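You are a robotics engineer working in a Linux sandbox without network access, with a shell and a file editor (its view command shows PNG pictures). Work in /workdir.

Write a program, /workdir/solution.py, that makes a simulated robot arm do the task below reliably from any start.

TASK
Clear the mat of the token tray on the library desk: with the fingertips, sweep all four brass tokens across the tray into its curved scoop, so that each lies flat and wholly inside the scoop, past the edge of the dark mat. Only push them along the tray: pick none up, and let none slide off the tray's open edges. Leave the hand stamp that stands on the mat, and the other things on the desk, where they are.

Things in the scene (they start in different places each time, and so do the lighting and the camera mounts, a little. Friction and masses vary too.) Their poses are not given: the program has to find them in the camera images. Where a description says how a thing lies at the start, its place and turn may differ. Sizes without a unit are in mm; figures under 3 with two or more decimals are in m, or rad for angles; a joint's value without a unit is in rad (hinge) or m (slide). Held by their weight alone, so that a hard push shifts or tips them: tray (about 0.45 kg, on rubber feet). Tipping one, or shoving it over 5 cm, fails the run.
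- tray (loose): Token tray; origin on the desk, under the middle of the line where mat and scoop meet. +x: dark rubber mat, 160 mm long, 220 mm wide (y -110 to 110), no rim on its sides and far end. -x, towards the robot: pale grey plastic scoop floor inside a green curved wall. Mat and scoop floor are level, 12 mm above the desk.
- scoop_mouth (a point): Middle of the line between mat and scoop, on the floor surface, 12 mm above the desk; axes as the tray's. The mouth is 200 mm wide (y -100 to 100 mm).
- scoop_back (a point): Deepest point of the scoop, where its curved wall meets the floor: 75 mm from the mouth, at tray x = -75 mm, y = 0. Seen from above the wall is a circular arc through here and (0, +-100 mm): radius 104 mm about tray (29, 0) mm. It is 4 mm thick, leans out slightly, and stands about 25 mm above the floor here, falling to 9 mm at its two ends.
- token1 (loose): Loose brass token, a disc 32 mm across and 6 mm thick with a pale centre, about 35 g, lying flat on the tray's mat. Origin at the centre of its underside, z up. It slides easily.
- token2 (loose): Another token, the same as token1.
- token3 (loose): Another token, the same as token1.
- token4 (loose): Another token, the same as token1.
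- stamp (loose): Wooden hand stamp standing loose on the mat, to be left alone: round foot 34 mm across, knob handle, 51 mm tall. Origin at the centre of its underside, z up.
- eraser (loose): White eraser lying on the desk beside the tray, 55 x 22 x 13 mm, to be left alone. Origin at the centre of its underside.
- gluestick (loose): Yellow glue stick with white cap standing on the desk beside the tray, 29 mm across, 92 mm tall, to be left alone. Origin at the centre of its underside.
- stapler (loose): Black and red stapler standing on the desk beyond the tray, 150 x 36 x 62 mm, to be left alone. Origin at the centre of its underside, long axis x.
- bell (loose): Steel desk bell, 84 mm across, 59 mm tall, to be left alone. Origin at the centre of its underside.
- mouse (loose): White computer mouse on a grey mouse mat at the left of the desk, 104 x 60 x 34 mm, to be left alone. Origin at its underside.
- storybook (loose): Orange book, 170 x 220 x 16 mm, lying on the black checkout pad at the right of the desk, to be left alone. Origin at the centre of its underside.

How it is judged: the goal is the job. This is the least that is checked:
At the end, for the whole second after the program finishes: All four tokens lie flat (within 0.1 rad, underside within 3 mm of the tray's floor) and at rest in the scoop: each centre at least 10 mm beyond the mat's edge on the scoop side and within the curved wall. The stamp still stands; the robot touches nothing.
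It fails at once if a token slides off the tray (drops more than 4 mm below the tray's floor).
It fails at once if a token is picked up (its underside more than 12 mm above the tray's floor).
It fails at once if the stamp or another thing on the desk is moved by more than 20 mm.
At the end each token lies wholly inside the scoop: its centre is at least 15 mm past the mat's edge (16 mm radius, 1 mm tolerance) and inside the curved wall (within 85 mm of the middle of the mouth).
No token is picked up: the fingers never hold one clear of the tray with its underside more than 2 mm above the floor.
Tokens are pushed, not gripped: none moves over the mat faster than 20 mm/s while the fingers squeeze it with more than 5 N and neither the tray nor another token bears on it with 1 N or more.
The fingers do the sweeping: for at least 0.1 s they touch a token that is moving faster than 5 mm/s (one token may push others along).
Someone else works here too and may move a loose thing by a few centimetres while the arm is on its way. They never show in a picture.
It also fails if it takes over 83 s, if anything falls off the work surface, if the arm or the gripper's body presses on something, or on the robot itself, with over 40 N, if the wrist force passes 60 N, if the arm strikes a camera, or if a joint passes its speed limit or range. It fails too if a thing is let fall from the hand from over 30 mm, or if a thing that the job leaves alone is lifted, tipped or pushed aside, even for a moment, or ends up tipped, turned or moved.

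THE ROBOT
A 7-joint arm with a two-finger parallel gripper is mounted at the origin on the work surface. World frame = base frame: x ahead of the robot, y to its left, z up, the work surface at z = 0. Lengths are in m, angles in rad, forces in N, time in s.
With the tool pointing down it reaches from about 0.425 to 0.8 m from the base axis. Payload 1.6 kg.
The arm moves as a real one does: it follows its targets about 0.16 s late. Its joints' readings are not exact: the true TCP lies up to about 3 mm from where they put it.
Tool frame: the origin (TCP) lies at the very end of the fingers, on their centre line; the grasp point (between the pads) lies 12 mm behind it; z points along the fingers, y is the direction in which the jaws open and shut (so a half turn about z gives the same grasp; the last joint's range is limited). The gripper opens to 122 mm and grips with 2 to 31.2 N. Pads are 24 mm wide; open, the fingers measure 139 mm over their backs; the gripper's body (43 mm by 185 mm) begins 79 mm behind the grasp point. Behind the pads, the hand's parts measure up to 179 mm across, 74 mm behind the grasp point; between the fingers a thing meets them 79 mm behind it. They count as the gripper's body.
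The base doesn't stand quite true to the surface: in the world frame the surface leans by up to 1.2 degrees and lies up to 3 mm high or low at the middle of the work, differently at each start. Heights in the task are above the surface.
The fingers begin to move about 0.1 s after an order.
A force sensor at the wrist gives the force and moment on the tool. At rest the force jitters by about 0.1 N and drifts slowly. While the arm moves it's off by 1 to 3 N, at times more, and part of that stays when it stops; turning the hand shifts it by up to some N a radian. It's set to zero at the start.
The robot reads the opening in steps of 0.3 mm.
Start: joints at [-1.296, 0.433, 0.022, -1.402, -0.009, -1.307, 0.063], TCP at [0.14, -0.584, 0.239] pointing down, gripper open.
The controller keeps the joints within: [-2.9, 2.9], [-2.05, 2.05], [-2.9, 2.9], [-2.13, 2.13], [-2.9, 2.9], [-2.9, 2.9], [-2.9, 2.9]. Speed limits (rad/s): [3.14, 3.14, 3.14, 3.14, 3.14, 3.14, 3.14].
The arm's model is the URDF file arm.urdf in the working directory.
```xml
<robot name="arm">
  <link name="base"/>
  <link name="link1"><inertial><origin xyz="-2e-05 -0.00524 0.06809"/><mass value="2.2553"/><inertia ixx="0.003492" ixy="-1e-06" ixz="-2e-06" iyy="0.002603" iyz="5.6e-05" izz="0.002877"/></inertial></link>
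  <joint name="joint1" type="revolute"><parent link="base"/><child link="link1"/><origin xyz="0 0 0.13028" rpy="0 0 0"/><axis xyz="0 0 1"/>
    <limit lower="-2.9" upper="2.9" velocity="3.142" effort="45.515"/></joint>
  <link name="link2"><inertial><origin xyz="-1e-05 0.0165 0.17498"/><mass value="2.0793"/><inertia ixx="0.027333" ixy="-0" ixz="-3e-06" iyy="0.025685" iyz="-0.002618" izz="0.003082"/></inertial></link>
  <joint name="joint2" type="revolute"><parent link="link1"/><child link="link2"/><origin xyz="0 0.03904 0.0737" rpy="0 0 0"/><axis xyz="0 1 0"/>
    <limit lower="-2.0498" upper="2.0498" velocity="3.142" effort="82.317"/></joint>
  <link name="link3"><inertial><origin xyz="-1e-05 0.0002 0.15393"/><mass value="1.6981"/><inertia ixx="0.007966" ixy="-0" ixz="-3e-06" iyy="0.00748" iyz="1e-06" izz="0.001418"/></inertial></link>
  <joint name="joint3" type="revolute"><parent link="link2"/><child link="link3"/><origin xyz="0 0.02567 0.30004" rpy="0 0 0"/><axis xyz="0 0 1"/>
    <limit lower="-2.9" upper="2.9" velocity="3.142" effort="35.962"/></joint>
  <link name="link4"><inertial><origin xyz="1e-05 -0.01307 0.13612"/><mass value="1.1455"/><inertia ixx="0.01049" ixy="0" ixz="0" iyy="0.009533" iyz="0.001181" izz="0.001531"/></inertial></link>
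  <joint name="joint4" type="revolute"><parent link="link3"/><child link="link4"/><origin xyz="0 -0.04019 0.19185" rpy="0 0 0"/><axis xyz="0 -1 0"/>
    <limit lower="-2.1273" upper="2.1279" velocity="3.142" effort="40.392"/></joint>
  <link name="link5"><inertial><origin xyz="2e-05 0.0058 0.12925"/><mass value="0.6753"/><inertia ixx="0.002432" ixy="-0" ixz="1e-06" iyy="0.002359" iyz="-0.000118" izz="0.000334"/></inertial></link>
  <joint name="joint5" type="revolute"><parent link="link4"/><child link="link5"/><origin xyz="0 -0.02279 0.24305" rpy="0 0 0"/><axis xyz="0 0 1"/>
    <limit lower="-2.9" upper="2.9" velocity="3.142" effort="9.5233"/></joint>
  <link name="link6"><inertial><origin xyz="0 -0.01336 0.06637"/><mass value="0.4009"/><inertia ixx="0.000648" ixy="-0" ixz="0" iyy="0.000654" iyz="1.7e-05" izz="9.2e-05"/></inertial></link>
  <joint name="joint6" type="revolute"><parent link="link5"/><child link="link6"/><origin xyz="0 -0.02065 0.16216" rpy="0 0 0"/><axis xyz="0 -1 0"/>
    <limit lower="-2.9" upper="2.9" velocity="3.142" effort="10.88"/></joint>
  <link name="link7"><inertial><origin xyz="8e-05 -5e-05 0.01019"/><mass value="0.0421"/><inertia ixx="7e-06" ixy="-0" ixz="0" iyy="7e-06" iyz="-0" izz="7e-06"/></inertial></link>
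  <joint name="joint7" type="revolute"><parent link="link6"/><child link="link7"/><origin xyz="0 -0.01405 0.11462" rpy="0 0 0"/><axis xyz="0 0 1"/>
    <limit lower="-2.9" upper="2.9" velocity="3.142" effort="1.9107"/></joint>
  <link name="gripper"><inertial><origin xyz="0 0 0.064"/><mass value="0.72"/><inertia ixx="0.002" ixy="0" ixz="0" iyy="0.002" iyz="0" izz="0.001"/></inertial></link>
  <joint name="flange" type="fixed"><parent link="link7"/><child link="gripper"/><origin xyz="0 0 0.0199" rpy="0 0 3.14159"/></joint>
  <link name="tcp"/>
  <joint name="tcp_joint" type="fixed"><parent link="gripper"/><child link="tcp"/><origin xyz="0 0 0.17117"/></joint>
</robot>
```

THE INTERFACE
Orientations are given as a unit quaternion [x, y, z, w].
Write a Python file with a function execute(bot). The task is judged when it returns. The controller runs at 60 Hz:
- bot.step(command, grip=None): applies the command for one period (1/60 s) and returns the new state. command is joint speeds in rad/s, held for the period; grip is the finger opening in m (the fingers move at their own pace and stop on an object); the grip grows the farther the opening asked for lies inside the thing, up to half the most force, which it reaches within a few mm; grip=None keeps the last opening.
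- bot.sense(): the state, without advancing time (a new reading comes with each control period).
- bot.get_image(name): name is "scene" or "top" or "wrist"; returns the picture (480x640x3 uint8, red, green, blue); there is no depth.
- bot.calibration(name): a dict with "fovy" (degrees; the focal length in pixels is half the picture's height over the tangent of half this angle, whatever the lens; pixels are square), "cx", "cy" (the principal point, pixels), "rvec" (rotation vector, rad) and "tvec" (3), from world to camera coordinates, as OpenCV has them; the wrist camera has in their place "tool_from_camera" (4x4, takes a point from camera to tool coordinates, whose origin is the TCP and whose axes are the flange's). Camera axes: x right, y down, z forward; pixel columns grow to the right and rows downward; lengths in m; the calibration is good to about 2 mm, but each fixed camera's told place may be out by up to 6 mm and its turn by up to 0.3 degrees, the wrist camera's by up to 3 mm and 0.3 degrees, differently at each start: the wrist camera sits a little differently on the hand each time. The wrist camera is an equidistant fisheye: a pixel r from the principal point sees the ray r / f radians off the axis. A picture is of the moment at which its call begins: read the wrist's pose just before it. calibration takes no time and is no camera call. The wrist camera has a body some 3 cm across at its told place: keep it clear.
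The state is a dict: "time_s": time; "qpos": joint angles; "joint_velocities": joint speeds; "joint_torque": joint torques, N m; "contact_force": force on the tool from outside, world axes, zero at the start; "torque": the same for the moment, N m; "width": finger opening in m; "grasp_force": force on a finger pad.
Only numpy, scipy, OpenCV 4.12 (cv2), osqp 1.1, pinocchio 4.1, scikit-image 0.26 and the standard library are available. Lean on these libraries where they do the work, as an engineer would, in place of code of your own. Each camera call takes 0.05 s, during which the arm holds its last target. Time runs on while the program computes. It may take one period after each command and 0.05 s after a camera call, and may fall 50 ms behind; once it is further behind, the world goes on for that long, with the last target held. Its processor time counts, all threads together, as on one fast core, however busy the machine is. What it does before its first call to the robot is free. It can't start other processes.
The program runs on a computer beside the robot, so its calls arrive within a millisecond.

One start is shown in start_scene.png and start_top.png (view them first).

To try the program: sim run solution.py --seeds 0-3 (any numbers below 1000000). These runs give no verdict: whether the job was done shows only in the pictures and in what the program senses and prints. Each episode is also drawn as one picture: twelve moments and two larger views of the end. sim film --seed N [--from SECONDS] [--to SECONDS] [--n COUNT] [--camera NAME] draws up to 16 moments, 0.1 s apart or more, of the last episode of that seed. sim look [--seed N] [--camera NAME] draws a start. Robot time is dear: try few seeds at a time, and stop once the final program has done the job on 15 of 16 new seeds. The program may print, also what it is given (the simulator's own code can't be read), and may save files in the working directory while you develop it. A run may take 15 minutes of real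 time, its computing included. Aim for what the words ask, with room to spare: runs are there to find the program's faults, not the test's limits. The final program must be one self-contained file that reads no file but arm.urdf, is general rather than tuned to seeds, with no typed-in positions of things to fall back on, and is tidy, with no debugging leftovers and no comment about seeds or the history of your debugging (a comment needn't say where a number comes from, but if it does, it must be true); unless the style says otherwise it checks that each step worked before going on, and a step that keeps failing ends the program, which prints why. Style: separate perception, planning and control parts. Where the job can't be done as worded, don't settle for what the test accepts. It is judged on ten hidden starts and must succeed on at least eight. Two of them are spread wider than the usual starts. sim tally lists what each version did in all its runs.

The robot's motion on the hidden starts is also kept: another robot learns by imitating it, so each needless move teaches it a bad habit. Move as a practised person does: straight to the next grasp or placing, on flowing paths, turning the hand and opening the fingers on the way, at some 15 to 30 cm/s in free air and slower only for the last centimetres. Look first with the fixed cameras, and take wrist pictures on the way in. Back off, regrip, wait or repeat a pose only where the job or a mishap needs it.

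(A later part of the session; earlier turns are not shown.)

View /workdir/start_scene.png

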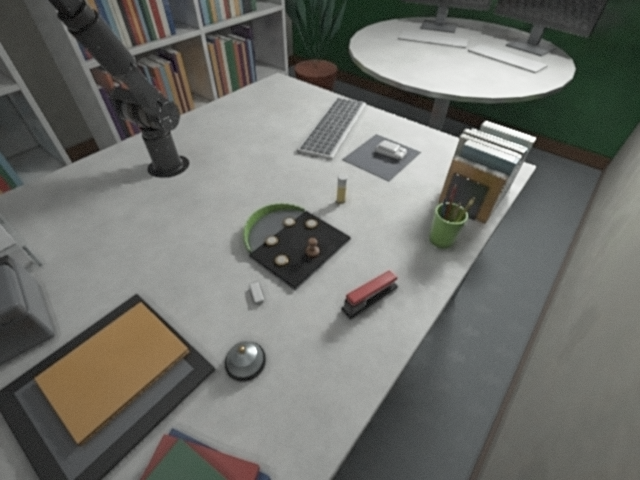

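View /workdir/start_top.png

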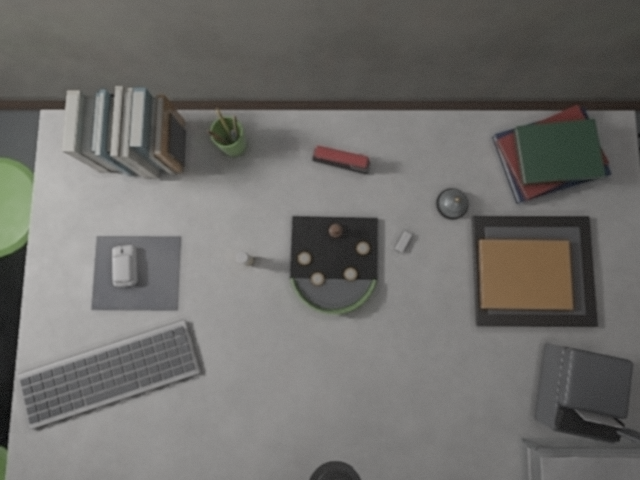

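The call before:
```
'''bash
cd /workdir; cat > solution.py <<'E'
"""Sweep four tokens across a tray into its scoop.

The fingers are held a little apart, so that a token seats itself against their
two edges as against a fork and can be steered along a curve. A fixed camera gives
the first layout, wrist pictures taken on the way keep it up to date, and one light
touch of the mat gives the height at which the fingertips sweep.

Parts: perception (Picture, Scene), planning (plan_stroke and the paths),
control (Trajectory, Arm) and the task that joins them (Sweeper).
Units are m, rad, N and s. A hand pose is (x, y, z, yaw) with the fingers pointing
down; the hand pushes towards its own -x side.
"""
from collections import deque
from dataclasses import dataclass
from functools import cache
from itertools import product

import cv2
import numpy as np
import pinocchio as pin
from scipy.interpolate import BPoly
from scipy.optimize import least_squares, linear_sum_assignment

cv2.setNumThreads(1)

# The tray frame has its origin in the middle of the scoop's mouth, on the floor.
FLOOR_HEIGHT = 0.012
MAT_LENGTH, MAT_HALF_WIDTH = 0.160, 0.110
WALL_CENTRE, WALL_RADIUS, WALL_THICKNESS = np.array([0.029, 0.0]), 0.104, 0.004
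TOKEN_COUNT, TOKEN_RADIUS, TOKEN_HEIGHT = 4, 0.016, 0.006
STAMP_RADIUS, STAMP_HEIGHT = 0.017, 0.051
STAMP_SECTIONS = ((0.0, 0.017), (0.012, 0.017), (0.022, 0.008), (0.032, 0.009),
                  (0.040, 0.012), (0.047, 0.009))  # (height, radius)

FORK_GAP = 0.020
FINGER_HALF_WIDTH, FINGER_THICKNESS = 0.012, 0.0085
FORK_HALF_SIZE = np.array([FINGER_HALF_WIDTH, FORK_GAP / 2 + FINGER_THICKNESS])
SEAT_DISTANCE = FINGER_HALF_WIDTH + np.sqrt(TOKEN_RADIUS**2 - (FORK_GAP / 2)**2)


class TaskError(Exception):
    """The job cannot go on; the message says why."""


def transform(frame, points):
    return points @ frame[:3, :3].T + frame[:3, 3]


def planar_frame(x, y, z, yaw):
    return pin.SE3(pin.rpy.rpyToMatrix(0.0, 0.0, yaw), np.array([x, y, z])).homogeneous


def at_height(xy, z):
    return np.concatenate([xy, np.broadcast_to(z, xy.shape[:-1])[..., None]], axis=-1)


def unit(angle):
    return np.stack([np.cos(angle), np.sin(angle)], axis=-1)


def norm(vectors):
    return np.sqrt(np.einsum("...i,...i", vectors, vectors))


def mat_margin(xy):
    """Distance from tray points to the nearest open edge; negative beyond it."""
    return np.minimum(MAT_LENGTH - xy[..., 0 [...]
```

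View /workdir/m.png

View /workdir/m2.png

```text
plan 0.04190871499999815
start scene True 2.276 [552.7 -40.5  12. ] [0.0, 0.0, -18.53] [0.0, 0.0, 0.0] [107.8   1.8  48.8  11.3 102.7  73.5   7.  -53.6] [107. -72.]
plan 0.01685228099999847
start top True 1.277 [554.8 -38.6  12. ] [-0.0, 0.0, -18.8] [0.0, 0.0, 0.0] [113.1   0.9  53.7   9.8 108.7  72.1  11.2 -55.6] [116. -75.]
plan 0.018384869000001913
mid wrist True 0.275 [549.5 -38.6  10.4] [0.87, -0.07, -19.08] [-0.01, 0.03, 0.01] [112.9   0.1  53.2   9.5 108.   71.8   9.6 -55.8] [114.9 -76.1]
plan 0.014963764999997409
a wrist True 0.258 [548.7 -39.   10.2] [0.77, -0.07, -19.18] [-0.0, 0.03, 0.01] [113.2   0.   53.6   9.3 108.3  71.8   9.9 -56. ] [115.8 -75. ]
plan 0.014552892000004647
b wrist True 0.265 [548.5 -39.   10.2] [0.75, -0.09, -19.25] [-0.0, 0.03, 0.01] [113.2  -0.   53.6   9.2 108.3  71.8   9.9 -56.1] [115.7 -76. ]
plan 0.01592942100000272
c wrist True 0.279 [548.1 -38.6  10.2] [0.79, -0.04, -19.14] [-0.1, 0.05, 0.01] [113.    0.   53.7   9.2 108.1  71.7  10.3 -55.8] [114.7 -76.1]
plan 0.018926923000002205
d wrist True 0.297 [554.5 -39.3  10.2] [0.84, -0.0, -19.1] [-0.12, 0.0, -0.01] [112.6   0.2  53.    9.5 107.9  71.    9.9 -55.9] [113.8 -74.1]
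17 fail
24 fail
25 fail
40 fail
41 fail
42 fail
```

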